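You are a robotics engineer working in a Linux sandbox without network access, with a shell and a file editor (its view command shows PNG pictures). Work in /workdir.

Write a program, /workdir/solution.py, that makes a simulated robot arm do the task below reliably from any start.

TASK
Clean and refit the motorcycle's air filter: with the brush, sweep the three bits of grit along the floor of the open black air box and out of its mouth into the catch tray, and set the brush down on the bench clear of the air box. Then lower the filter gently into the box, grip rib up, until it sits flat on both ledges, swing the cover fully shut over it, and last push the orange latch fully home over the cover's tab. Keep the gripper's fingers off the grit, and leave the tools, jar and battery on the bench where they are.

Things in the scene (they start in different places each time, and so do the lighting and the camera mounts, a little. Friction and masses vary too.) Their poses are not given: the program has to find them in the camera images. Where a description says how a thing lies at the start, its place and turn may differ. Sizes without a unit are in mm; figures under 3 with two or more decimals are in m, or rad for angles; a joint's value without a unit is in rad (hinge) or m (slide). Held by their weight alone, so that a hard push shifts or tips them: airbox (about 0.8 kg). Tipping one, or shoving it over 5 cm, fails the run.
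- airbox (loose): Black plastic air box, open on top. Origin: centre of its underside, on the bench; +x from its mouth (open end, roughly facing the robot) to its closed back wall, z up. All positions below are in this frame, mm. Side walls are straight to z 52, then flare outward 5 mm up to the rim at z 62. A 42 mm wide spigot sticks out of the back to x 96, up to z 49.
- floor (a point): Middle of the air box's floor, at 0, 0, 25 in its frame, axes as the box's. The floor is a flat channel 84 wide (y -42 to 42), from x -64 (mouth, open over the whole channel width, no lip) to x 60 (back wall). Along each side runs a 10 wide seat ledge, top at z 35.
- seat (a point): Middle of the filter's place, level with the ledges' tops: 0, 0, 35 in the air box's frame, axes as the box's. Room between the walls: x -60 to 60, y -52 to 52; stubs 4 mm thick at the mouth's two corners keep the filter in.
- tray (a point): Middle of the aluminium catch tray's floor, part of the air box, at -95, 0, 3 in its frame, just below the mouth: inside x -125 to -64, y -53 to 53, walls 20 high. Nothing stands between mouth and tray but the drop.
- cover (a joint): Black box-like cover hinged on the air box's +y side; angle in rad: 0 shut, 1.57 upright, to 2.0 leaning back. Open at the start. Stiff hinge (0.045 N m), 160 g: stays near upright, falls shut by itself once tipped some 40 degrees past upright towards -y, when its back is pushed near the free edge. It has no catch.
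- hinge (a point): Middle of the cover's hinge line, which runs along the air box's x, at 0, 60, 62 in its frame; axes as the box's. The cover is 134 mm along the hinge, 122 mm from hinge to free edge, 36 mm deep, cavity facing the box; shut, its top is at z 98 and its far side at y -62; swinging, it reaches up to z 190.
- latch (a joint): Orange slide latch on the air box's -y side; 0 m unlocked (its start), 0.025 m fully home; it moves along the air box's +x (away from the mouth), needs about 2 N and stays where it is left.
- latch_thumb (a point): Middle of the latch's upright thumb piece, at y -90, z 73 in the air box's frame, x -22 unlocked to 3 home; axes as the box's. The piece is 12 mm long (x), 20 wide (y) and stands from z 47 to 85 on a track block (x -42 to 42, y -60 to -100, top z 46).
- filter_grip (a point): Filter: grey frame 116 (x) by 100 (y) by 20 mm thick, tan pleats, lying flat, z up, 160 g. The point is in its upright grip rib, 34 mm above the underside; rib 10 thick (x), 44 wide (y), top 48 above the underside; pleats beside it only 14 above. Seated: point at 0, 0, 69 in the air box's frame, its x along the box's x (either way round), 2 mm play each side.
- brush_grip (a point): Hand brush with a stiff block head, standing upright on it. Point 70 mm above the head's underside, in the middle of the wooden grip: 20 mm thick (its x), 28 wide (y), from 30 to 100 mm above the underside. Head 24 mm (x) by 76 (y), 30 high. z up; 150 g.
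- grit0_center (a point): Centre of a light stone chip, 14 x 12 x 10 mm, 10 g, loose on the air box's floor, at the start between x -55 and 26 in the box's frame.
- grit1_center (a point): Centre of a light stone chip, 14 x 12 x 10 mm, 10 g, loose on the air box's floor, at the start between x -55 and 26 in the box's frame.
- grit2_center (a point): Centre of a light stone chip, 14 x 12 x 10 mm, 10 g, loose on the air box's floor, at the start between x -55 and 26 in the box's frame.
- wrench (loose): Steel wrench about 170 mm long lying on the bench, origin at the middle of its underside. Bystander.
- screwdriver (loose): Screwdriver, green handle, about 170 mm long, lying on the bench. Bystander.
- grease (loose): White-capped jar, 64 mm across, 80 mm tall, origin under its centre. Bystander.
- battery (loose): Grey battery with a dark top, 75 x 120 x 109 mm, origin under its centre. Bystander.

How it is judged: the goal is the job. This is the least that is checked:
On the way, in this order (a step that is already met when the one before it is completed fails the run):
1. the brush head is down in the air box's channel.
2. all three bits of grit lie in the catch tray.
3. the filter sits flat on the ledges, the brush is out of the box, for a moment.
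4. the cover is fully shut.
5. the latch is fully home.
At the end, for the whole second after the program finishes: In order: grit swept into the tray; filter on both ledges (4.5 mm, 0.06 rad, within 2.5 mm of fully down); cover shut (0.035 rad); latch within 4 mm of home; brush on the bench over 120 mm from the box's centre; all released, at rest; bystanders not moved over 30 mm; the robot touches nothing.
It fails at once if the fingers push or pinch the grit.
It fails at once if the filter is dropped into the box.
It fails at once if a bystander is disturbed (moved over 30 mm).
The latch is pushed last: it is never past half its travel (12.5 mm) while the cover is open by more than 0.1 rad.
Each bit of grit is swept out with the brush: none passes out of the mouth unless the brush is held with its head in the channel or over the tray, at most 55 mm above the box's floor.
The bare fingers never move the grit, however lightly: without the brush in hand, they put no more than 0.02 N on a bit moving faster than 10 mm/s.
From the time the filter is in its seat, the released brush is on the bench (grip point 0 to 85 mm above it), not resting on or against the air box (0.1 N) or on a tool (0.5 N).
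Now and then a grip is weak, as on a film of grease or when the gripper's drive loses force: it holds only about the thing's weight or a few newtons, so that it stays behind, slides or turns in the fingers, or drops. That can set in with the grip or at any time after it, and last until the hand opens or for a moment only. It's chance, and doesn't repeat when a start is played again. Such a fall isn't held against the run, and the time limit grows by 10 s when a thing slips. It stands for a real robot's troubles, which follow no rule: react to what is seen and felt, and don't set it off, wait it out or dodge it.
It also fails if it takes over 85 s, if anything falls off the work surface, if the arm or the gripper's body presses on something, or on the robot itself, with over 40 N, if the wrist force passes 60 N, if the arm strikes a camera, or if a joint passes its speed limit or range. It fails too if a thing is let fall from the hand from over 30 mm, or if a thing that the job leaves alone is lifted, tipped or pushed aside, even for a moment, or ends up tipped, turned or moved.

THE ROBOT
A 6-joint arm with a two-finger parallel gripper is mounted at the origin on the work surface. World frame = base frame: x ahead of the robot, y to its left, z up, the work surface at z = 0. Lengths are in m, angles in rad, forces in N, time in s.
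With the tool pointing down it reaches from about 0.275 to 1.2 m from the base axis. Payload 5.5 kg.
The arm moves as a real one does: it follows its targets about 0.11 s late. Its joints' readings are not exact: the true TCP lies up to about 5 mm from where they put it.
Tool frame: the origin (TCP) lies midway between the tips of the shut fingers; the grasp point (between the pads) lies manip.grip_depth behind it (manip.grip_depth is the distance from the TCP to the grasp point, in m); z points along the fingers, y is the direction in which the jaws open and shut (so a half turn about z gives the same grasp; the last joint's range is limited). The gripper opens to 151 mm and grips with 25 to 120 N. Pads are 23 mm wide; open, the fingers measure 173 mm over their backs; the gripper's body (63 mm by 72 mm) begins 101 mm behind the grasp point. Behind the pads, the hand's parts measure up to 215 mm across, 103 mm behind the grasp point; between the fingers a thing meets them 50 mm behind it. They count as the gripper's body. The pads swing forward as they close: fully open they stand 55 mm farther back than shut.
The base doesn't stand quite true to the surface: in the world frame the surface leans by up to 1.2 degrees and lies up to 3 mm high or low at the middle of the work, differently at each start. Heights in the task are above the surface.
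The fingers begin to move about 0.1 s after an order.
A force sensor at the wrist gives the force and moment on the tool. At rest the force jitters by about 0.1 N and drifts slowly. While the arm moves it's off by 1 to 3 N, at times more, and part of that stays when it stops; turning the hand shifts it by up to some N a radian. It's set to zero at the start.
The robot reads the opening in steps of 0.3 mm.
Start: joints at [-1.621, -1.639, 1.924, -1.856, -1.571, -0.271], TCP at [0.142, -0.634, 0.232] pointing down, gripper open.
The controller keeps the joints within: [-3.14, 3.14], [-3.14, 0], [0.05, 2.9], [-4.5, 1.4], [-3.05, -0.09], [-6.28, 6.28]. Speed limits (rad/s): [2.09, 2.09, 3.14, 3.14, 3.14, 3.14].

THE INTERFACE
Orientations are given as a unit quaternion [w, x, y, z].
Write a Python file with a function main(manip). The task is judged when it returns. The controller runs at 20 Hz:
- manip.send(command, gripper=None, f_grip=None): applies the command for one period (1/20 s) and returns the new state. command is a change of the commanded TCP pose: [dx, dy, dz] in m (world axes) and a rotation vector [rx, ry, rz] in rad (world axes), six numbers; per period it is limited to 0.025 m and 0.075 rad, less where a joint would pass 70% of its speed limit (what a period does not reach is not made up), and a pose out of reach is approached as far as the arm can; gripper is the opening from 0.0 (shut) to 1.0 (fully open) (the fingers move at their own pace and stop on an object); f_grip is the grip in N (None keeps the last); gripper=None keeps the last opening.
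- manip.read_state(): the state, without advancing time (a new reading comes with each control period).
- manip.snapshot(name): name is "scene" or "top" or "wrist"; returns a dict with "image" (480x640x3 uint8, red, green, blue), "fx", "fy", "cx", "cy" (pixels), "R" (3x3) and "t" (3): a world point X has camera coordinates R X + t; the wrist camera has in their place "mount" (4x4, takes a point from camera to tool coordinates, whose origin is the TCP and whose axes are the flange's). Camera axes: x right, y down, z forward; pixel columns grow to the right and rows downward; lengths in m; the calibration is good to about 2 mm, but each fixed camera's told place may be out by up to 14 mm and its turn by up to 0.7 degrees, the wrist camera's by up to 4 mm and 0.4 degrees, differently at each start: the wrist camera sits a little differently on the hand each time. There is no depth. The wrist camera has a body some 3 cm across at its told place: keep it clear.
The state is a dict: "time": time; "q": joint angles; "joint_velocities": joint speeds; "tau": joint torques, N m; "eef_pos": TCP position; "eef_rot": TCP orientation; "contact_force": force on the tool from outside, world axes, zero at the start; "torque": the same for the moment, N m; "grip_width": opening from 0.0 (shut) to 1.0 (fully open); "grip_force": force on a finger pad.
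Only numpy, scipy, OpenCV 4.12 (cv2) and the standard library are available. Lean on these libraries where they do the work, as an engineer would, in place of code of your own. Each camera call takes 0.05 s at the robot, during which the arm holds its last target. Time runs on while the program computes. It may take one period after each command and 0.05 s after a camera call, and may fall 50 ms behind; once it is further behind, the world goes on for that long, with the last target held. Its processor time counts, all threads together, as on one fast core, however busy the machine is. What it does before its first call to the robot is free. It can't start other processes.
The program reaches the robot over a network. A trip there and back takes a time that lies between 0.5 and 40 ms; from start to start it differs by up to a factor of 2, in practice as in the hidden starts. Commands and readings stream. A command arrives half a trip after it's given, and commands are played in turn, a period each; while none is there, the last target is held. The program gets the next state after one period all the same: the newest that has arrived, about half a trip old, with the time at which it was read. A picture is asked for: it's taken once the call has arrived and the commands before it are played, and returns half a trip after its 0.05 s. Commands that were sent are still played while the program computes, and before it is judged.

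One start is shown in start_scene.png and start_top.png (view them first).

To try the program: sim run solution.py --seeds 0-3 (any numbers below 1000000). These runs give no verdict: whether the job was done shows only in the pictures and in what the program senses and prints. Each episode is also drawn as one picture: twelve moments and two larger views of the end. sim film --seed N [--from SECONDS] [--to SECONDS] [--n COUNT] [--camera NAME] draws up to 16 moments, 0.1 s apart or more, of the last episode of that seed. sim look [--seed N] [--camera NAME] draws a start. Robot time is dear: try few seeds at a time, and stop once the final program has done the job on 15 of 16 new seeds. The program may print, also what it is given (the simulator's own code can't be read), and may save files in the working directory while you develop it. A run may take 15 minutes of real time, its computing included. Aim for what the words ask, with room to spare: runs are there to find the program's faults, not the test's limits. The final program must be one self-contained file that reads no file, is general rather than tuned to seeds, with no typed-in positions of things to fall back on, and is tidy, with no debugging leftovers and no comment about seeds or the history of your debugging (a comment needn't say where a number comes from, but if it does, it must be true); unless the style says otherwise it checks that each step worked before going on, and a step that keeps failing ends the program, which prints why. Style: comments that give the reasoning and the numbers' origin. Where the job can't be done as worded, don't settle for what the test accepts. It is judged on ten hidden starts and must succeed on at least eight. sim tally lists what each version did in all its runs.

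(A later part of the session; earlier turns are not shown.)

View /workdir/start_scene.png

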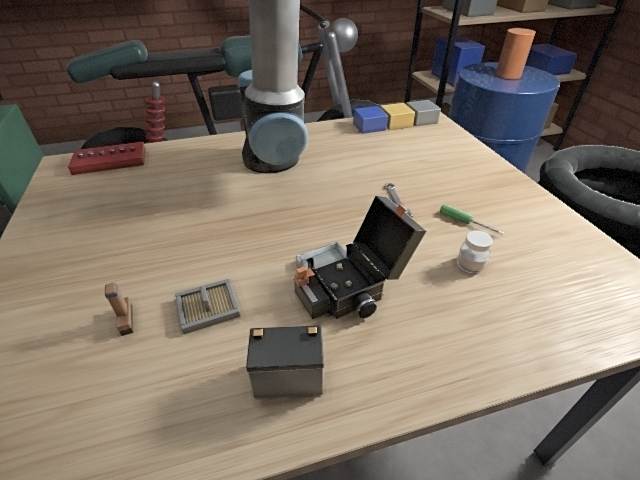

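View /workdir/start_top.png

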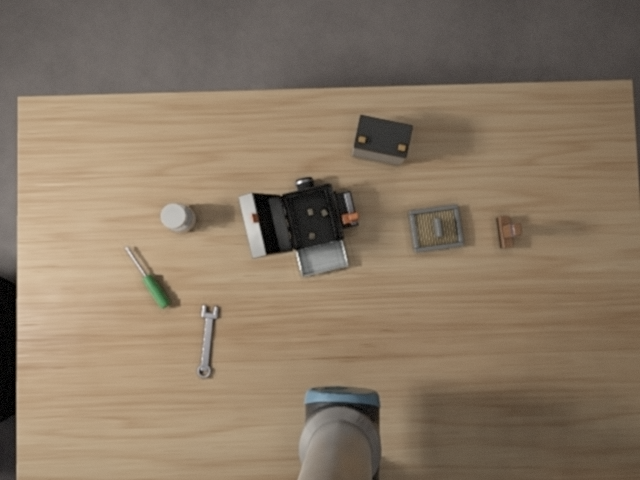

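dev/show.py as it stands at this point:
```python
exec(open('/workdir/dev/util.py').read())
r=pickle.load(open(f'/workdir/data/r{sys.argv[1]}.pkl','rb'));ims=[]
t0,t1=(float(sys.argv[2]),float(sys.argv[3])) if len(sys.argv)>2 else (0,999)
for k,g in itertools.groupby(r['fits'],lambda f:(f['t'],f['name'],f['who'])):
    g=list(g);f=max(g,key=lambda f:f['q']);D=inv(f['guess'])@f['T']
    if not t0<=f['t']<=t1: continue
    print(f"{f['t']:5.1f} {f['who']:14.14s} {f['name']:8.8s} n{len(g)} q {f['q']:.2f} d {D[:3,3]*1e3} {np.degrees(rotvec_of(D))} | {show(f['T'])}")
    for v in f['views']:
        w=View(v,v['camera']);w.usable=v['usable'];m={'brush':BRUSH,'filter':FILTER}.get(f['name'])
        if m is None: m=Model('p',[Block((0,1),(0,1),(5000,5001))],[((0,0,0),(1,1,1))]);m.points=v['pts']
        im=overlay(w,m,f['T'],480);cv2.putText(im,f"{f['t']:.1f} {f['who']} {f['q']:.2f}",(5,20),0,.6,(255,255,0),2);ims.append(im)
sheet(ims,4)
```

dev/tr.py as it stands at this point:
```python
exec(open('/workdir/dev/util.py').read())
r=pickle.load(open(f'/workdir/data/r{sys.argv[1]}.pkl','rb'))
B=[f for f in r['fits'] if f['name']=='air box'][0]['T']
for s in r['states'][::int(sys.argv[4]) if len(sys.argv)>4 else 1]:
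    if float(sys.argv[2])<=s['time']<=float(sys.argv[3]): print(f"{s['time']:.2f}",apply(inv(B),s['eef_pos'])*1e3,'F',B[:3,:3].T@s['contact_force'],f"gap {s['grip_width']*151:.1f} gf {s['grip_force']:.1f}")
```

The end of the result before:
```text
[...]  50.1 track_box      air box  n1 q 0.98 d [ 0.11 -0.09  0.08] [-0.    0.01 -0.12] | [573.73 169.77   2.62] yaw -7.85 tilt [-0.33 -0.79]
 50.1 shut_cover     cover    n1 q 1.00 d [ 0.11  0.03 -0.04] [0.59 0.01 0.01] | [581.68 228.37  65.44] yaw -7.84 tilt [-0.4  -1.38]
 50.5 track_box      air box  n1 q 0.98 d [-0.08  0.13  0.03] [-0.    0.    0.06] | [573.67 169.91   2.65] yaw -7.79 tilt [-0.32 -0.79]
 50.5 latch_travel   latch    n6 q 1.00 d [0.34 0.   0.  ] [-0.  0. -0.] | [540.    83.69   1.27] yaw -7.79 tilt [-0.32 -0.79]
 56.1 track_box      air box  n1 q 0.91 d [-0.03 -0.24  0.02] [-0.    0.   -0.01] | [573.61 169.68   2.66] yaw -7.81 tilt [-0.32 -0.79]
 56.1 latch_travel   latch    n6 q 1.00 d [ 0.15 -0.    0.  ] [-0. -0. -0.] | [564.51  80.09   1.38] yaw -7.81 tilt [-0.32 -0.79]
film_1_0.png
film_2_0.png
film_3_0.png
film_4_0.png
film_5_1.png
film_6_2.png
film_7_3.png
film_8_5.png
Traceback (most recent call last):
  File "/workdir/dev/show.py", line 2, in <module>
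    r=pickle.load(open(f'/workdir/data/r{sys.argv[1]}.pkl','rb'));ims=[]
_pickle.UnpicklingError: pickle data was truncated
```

```bash
cd /workdir; python3 dev/show.py 2 4 33 >/dev/null; python3 dev/tr.py 2 8.5 9.4; echo; python3 dev/tr.py 2 13.2 20.3 2;  python3 dev/tr.py 2 29 30.2; sim film --seed 3 --from 9 --to 29 --n 16 --camera wrist
```

View /workdir/m.png

```text
8.53 [ -90.32 -437.05   48.73] F [0.01 0.1  0.31] gap 45.1 gf 0.0
8.58 [ -90.28 -437.08   48.74] F [ 0.15  0.04 -0.03] gap 45.1 gf 0.0
8.63 [ -90.28 -437.1    48.75] F [ 0.14 -0.2   0.05] gap 42.3 gf 0.0
8.68 [ -90.26 -437.1    48.76] F [ 0.29 -0.01  0.01] gap 34.6 gf 0.0
8.73 [ -90.26 -437.11   48.77] F [ 0.19 -0.02 -0.19] gap 26.7 gf 0.0
8.78 [ -90.21 -437.1    48.79] F [-3.22  3.02 21.9 ] gap 19.2 gf 33.1
8.83 [ -90.01 -437.34   49.06] F [ 0.91 -0.39  2.45] gap 18.5 gf 50.0
8.88 [ -89.99 -437.34   49.05] F [ 0.88 -0.33  3.05] gap 18.5 gf 50.1
8.93 [ -90.   -437.34   49.06] F [ 1.06 -0.08  3.13] gap 18.5 gf 50.1
8.98 [ -90.   -437.35   49.06] F [ 0.9  -0.24  3.08] gap 18.5 gf 50.1
9.03 [ -90.   -437.35   49.06] F [ 0.62 -0.18  2.89] gap 18.5 gf 50.1
9.08 [ -90.09 -437.26   49.15] F [ 0.48 -0.24 -1.76] gap 18.5 gf 49.5
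9.13 [ -90.43 -436.96   49.84] F [ 0.09 -0.25 -3.55] gap 18.5 gf 49.5
9.18 [ -90.64 -436.77   52.29] F [ 0.39  0.27 -4.15] gap 18.5 gf 49.5
9.23 [ -90.74 -436.7    56.84] F [ 0.29  0.63 -4.04] gap 18.5 gf 49.5
9.28 [ -90.73 -436.68   63.46] F [ 0.33 -0.33 -3.49] gap 18.5 gf 49.5
9.33 [ -90.66 -436.73   71.94] F [ 0.64  0.09 -3.15] gap 18.5 gf 49.5
9.38 [ -90.56 -436.81   81.95] F [-0.   -0.26 -2.36] gap 18.5 gf 49.5

13.28 [ 47.17  -0.2  113.25] F [ 0.03 -0.03 -2.2 ] gap 18.5 gf 49.5
13.38 [ 47.28  -0.15 112.99] F [-0.07 -0.41 -1.7 ] gap 18.5 gf 49.5
13.48 [ 47.46  -0.14 112.04] F [-0.   -0.37 -1.13] gap 18.5 gf 49.5
13.58 [ 47.39  -0.16 109.32] F [-0.17 -0.67 -1.93] gap 18.5 gf 49.5
13.68 [ 47.34  -0.13 106.31] F [ 0.12 -0.33 -1.66] gap 18.5 gf 49.5
13.78 [ 47.33  -0.14 103.29] F [ 0.09 -0.44 -1.68] gap 18.5 gf 49.5
13.88 [ 47.34  -0.15 100.31] F [-0.18 -0.09 -1.68] gap 18.5 gf 49.5
13.98 [47.34 -0.15 97.3 ] F [ 0.   -0.15 -1.69] gap 18.5 gf 49.5
14.08 [47.33 -0.15 94.3 ] F [ 0.13 -0.24 -1.68] gap 18.5 gf 49.5
14.18 [47.34 -0.14 91.3 ] F [-0.04 -0.24 -1.52] gap 18.5 gf 49.5
14.28 [47.33 -0.15 88.3 ] F [-0.06 -0.18 -1.83] gap 18.5 gf 49.5
14.38 [47.2  -0.15 86.28] F [ 0.01 -0.34 -2.15] gap 18.5 gf 49.5
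14.48 [47.28 -0.15 86.01] F [-0.22 -0.25 -1.59] gap 18.5 gf 49.5
14.58 [47.35 -0.15 85.69] F [-0.24 -0.09 -1.6 ] gap 18.5 gf 49.5
14.68 [47.35 -0.14 84.82] F [ 0.03 -0.22 -1.59] gap 18.5 gf 49.5
14.78 [47.52 -0.16 84.  ] F [ 0.28 -0.26  1.96] gap 18.5 gf 50.0
14.88 [47.89 -0.18 83.61] F [ 0.76 -0.29  2.89] gap 18.5 gf 50.4
14.98 [47.6  -0.16 84.4 ] F [-0.56 -0.42 -1.88] gap 18.5 gf 49.6
15.08 [47.84 -0.17 86.43] F [-0.4  -0.26 -1.44] gap 18.5 gf 49.6
15.18 [48.19 -0.16 87.71] F [-0.15 -0.07 -1.69] gap 18.5 gf 49.6
15.28 [48.16 -0.14 87.85] F [-0.39 -0.26 -1.72] gap 18.5 gf 49.6
15.38 [48.22 -0.15 87.26] F [-0.29 -0.06 -1.49] gap 18.5 gf 49.6
15.48 [48.08 -0.13 86.18] F [-0.18 -0.39 -1.62] gap 18.5 gf 49.6
15.58 [48.11 -0.15 85.95] F [-0.11 -0.16 -1.43] gap 18.5 gf 49.6
15.68 [48.15 -0.13 85.26] F [ 0.08 -0.07 -1.48] gap 18.5 gf 49.6
15.78 [48.13 -0.14 84.29] F [-0.03 -0.1  -0.6 ] gap 18.5 gf 49.6
15.88 [48.33 -0.16 83.51] F [-1.59 -0.17  4.48] gap 18.5 gf 50.5
15.98 [48.24 -0.17 83.63] F [-0.18 -0.22 -0.24] gap 18.5 gf 49.8
16.08 [48.31 -0.16 85.14] F [-1.09 -0.11 -1.97] gap 18.5 gf 49.5
16.18 [48.87 -0.15 87.2 ] F [ 0.02 -0.35 -1.46] gap 18.5 gf 49.6
16.28 [49.   -0.15 87.72] F [ 0.11 -0.18 -2.02] gap 18.5 gf 49.6
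16.38 [49.01 -0.14 87.17] F [-0.09 -0.41 -1.35] gap 18.5 gf 49.6
16.48 [48.86 -0.13 86.17] F [-0.72 -0.3  -1.34] gap 18.5 gf 49.6
16.58 [48.84 -0.14 85.94] F [-1.52 -0.28 -0.1 ] gap 18.5 gf 49.9
16.68 [48.73 -0.13 85.22] F [-4.05 -0.67  2.34] gap 18.5 gf 50.4
16.78 [48.47 -0.13 85.11] F [-0.94 -0.63 -2.23] gap 18.5 gf 49.8
16.88 [48.95 -0.13 86.85] F [-0.18 -0.63 -1.72] gap 18.5 gf 49.8
16.98 [49.43 -0.15 88.84] F [-1.99 -0.24 -2.31] gap 18.5 gf 49.9
17.08 [49.48 -0.14 89.27] F [-1.63 -0.01 -2.21] gap 18.5 gf 49.9
17.18 [49.51 -0.13 89.19] F [-2.72 -0.56 -0.91] gap 18.5 gf 50.0
17.28 [49.5  -0.12 87.58] F [-2.05 -0.26 -0.98] gap 18.5 gf 50.1
17.38 [49.34 -0.12 86.14] F [-5.09 -0.09  2.05] gap 18.5 gf 50.5
17.48 [49.42 -0.12 85.89] F [-3.86 -0.21  1.7 ] gap 18.5 gf 50.4
17.58 [49.48 -0.12 85.22] F [-4.59 -0.54  4.85] gap 18.5 gf 50.8
17.68 [49.39 -0.13 84.38] F [-0.81 -0.33 -2.18] gap 18.5 gf 50.1
17.78 [49.37 -0.12 85.35] F [-0.55 -0.29 -2.33] gap 18.5 gf 50.0
17.88 [50.09 -0.15 87.64] F [-0.01 -0.32 -1.76] gap 18.5 gf 50.0
17.98 [50.17 -0.17 90.35] F [-0.39 -0.11 -3.29] gap 18.5 gf 50.0
18.08 [ 49.99  -0.17 100.34] F [-0.16 -0.13 -3.73] gap 18.5 gf 50.0
18.18 [ 50.22  -0.16 119.64] F [ 1.34 -0.94 -2.79] gap 18.5 gf 50.0
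18.28 [ 50.67  -0.16 142.78] F [ 0.36  0.16 -0.95] gap 18.5 gf 50.0
18.38 [ 51.06  -0.15 162.4 ] F [ 1.05 -0.86  0.07] gap 18.5 gf 50.1
18.48 [ 51.54  -0.2  172.41] F [-0.7   0.42 -0.31] gap 18.5 gf 50.1
18.58 [ 58.24  -1.88 174.06] F [-3.05  0.98 -1.79] gap 18.5 gf 50.0
18.68 [ 77.87  -6.74 174.29] F [-0.96  0.53 -1.33] gap 18.5 gf 50.1
18.78 [103.45 -13.17 174.29] F [ 1.58  0.66 -1.49] gap 18.5 gf 50.0
18.88 [123.02 -18.21 174.03] F [ 3.17 -1.05 -2.55] gap 18.5 gf 50.0
18.98 [130.16 -19.95 171.45] F [ 0.83 -0.03  0.66] gap 18.5 gf 50.0
19.08 [131.56 -20.02 155.65] F [ 0.29 -0.88  0.54] gap 18.5 gf 50.0
19.18 [131.36 -20.02 126.8 ] F [-0.01 -0.44 -1.12] gap 18.5 gf 50.0
19.28 [130.43 -20.03  97.67] F [ 0.03 -0.72 -4.31] gap 18.5 gf 50.0
19.38 [129.67 -20.02  81.72] F [-0.09 -0.1  -5.55] gap 18.5 gf 50.1
19.48 [130.03 -20.01  78.8 ] F [-1.48 -0.18 -0.96] gap 18.5 gf 51.4
19.58 [130.18 -20.    78.78] F [-4.14 -0.28  0.78] gap 18.5 gf 54.2
19.68 [130.3  -20.02  78.13] F [-6.67 -1.54  5.01] gap 18.5 gf 57.2
19.78 [130.16 -20.1   76.5 ] F [-1.79 -1.17 -1.42] gap 18.5 gf 52.0
19.88 [130.01 -20.05  77.49] F [-4.03 -0.24 -1.19] gap 21.0 gf 2.6
19.98 [129.28 -19.8   77.36] F [-5.52  1.22 -3.28] gap 36.7 gf 2.0
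20.08 [129.5  -19.86  77.53] F [-3.4   1.   -2.59] gap 40.5 gf 1.5
20.18 [129.36 -19.99  79.44] F [-1.65 -0.13 -3.4 ] gap 40.5 gf 0.7
20.28 [129.41 -20.06  91.29] F [-0.91 -0.34 -3.65] gap 40.5 gf 0.4
29.02 [ 45.84  -0.01 112.94] F [-1.21 -0.91 19.89] gap 17.4 gf 53.3
29.07 [ 46.37  -0.06 112.88] F [-0.23 -0.67 15.39] gap 17.4 gf 52.7
29.12 [ 45.82  -0.02 113.45] F [-0.29 -0.38  2.68] gap 17.4 gf 50.9
29.18 [ 45.13  -0.   114.01] F [-0.23 -0.43 -2.02] gap 17.4 gf 50.2
29.23 [ 44.58  -0.01 114.91] F [-0.02 -0.93 -1.75] gap 17.4 gf 50.2
29.27 [ 44.28  -0.03 116.04] F [-0.04 -0.48 -1.87] gap 17.4 gf 50.2
29.32 [ 44.19  -0.01 116.95] F [ 0.02 -0.26 -1.84] gap 17.4 gf 50.2
29.38 [ 44.14   0.01 117.34] F [-0.07 -0.09 -1.34] gap 17.4 gf 50.2
29.43 [ 44.08   0.   117.46] F [ 0.04 -0.25 -1.74] gap 17.4 gf 50.2
29.48 [ 44.     0.   117.46] F [-0.15  0.   -1.76] gap 17.4 gf 50.2
29.52 [ 44.06   0.01 117.24] F [-0.11 -0.16 -0.94] gap 17.4 gf 50.2
29.57 [ 44.25   0.03 115.88] F [ 0.21 -0.4  -0.14] gap 17.4 gf 50.2
29.62 [ 44.46   0.04 112.84] F [ 0.3  -2.4  34.72] gap 17.4 gf 56.2
29.68 [ 46.83  -0.09 111.56] F [-3.27 -1.62 57.79] gap 17.4 gf 57.9
29.73 [ 47.96  -0.11 111.25] F [ 9.86 -0.   19.63] gap 17.4 gf 53.3
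29.77 [ 46.    -0.05 111.71] F [-1.19 -0.3  -0.97] gap 17.4 gf 50.5
29.82 [ 45.42  -0.   112.06] F [-1.39 -0.11 -1.06] gap 17.4 gf 50.4
29.88 [ 46.65  -0.05 111.77] F [ 0.01 -0.83 -1.7 ] gap 17.4 gf 50.4
29.93 [ 47.34  -0.07 111.36] F [-0.26 -0.75 -2.08] gap 17.4 gf 50.4
29.98 [ 47.65  -0.04 111.15] F [-0.49 -0.7  -1.72] gap 17.4 gf 50.4
30.02 [ 47.92  -0.03 111.1 ] F [-0.17 -0.71 -1.95] gap 17.4 gf 50.4
30.07 [ 48.15  -0.02 111.  ] F [ 0.17 -0.58 -1.53] gap 17.4 gf 50.4
30.12 [ 48.35  -0.01 110.29] F [-0.04 -0.53 -0.89] gap 17.4 gf 50.4
30.18 [ 48.39  -0.01 108.64] F [-0.34  0.05 -1.16] gap 17.4 gf 50.4
picture: /workdir/pics/part_1_3.png
```

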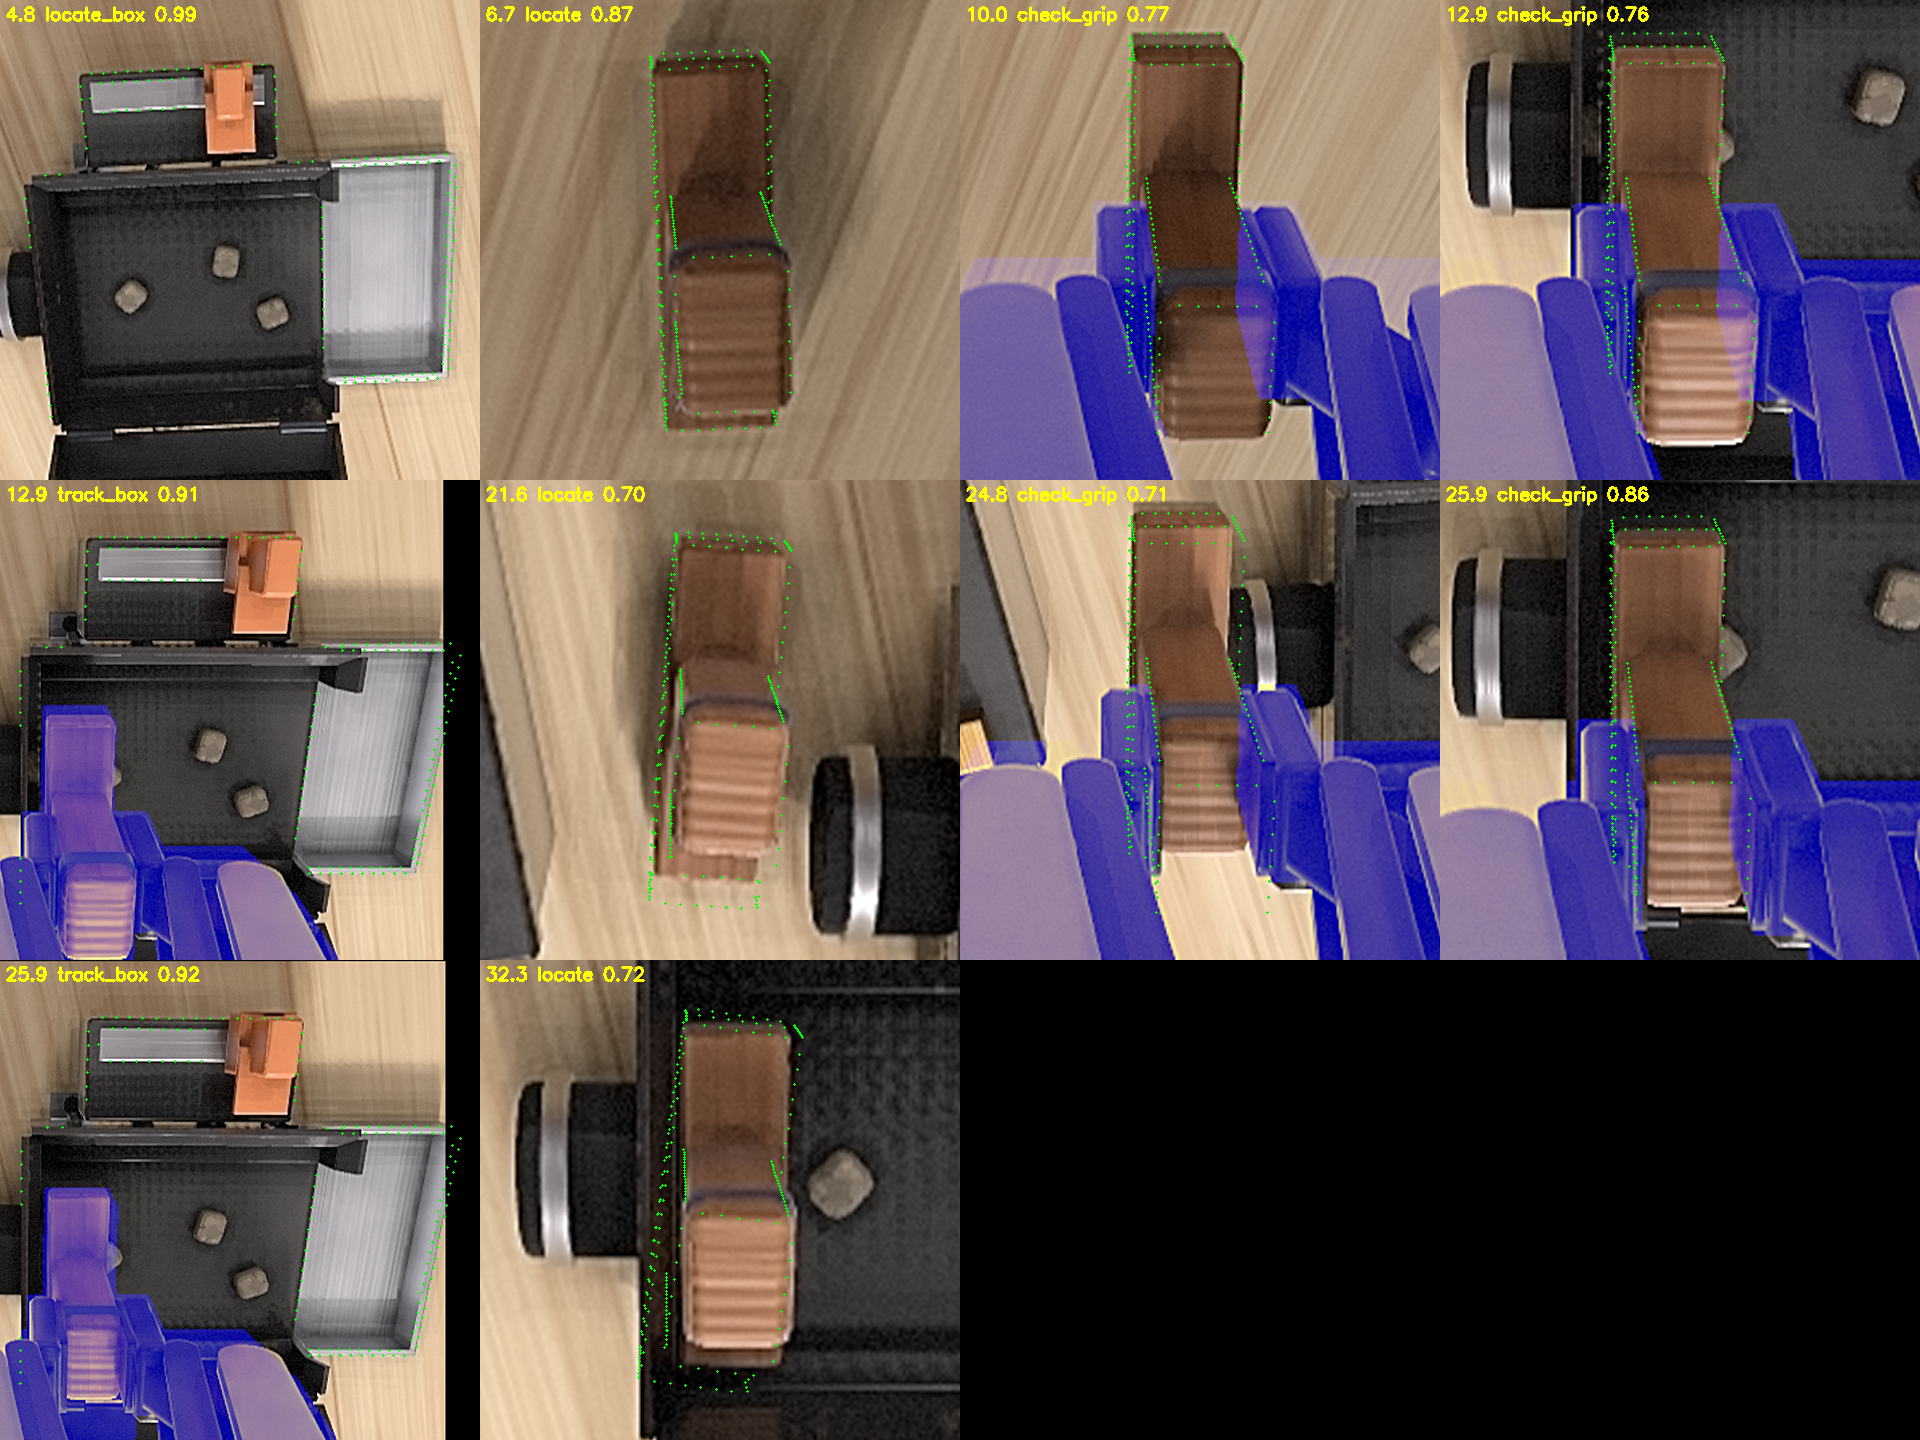

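```bash
cd /workdir; cat > dev/t3.py <<'E'
exec(open('/workdir/dev/util.py').read())
A=[];B=[];C=[]
for s,ts in ((1,(10.7,13.9)),(2,(6.7,10.0,12.9,24.8)),(5,(10.2,19.3))):
    r=pickle.load(open(f'data/r{s}.pkl','rb'))
    for t in ts:
        f=[f for f in r['fits'] if abs(f['t']-t)<.1 and f['name']=='brush'][0];v=f['views'][0];w=View(v,v['camera'])
        c=w.project(apply(f['T'],[0,0,.06])).astype(int);sl=np.s_[c[1]-110:c[1]+110,c[0]-40:c[0]+40]
        L=np.log(v['image'].astype('f4')+15);z=lambda a:cv2.resize(a[sl],None,fx=3,fy=3,interpolation=cv2.INTER_CUBIC)
        im=z((255*(v['image']/255)**.7).astype('u1'))
        for zz in (80,85,90,95,100,0,10,20,30):
            p=(w.project(apply(f['T'],np.array([0,-14 if zz>50 else -38,zz])*MM))-c+[40,110]+.5)*3;cv2.circle(im,tuple(p.astype(int).tolist()),1,(0,255,0),-1)
        A.append(im);g=lambda a:np.dstack([np.clip(a,0,255).astype('u1')]*3)
        B.append(z(g((L[...,0]-L[...,1])*450+40)));C.append(z(g(w.classes()[...,1]*255)))
cv2.imwrite('m.png',np.vstack([np.hstack(x) for x in (A,B,C)])[...,::-1])
for s in (1,2,5):
    r=pickle.load(open(f'data/r{s}.pkl','rb'));f=[f for f in r['fits'] if f['name']=='air box'][0];v=f['views'][0]
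    print([(g.mean(0),g[:,0].max()) for g in __import__('builtins').eval('0') or []] if 0 else '',end='')
    src=open('dev/d_robot.py').read();exec(src[:src.index('# ----')]);print([(g.mean(0),float(g[:,0].max())) for g in grit_on_floor(View(v,v['camera']),f['T'])])
E
python3 dev/t3.py; for s in 1 2 5; do cp data/r$s.pkl data/old$s.pkl; done
```

View /workdir/m.png

View /workdir/pics/part_1_3.png

```text
[(array([ 6.69, 32.17]), 14.0), (array([ 9.69, 18.65]), 17.0), (array([-43.24,   2.74]), -37.5), (array([-14.39, -30.4 ]), -7.5)]
[(array([-38.6 ,  14.06]), -31.0), (array([29.33,  2.26]), 37.0), (array([-17.18, -12.61]), -11.0)]
[(array([-18.18,  35.13]), -12.0), (array([12.06, 33.19]), 19.5), (array([-44.76,  -4.81]), -37.0)]
```

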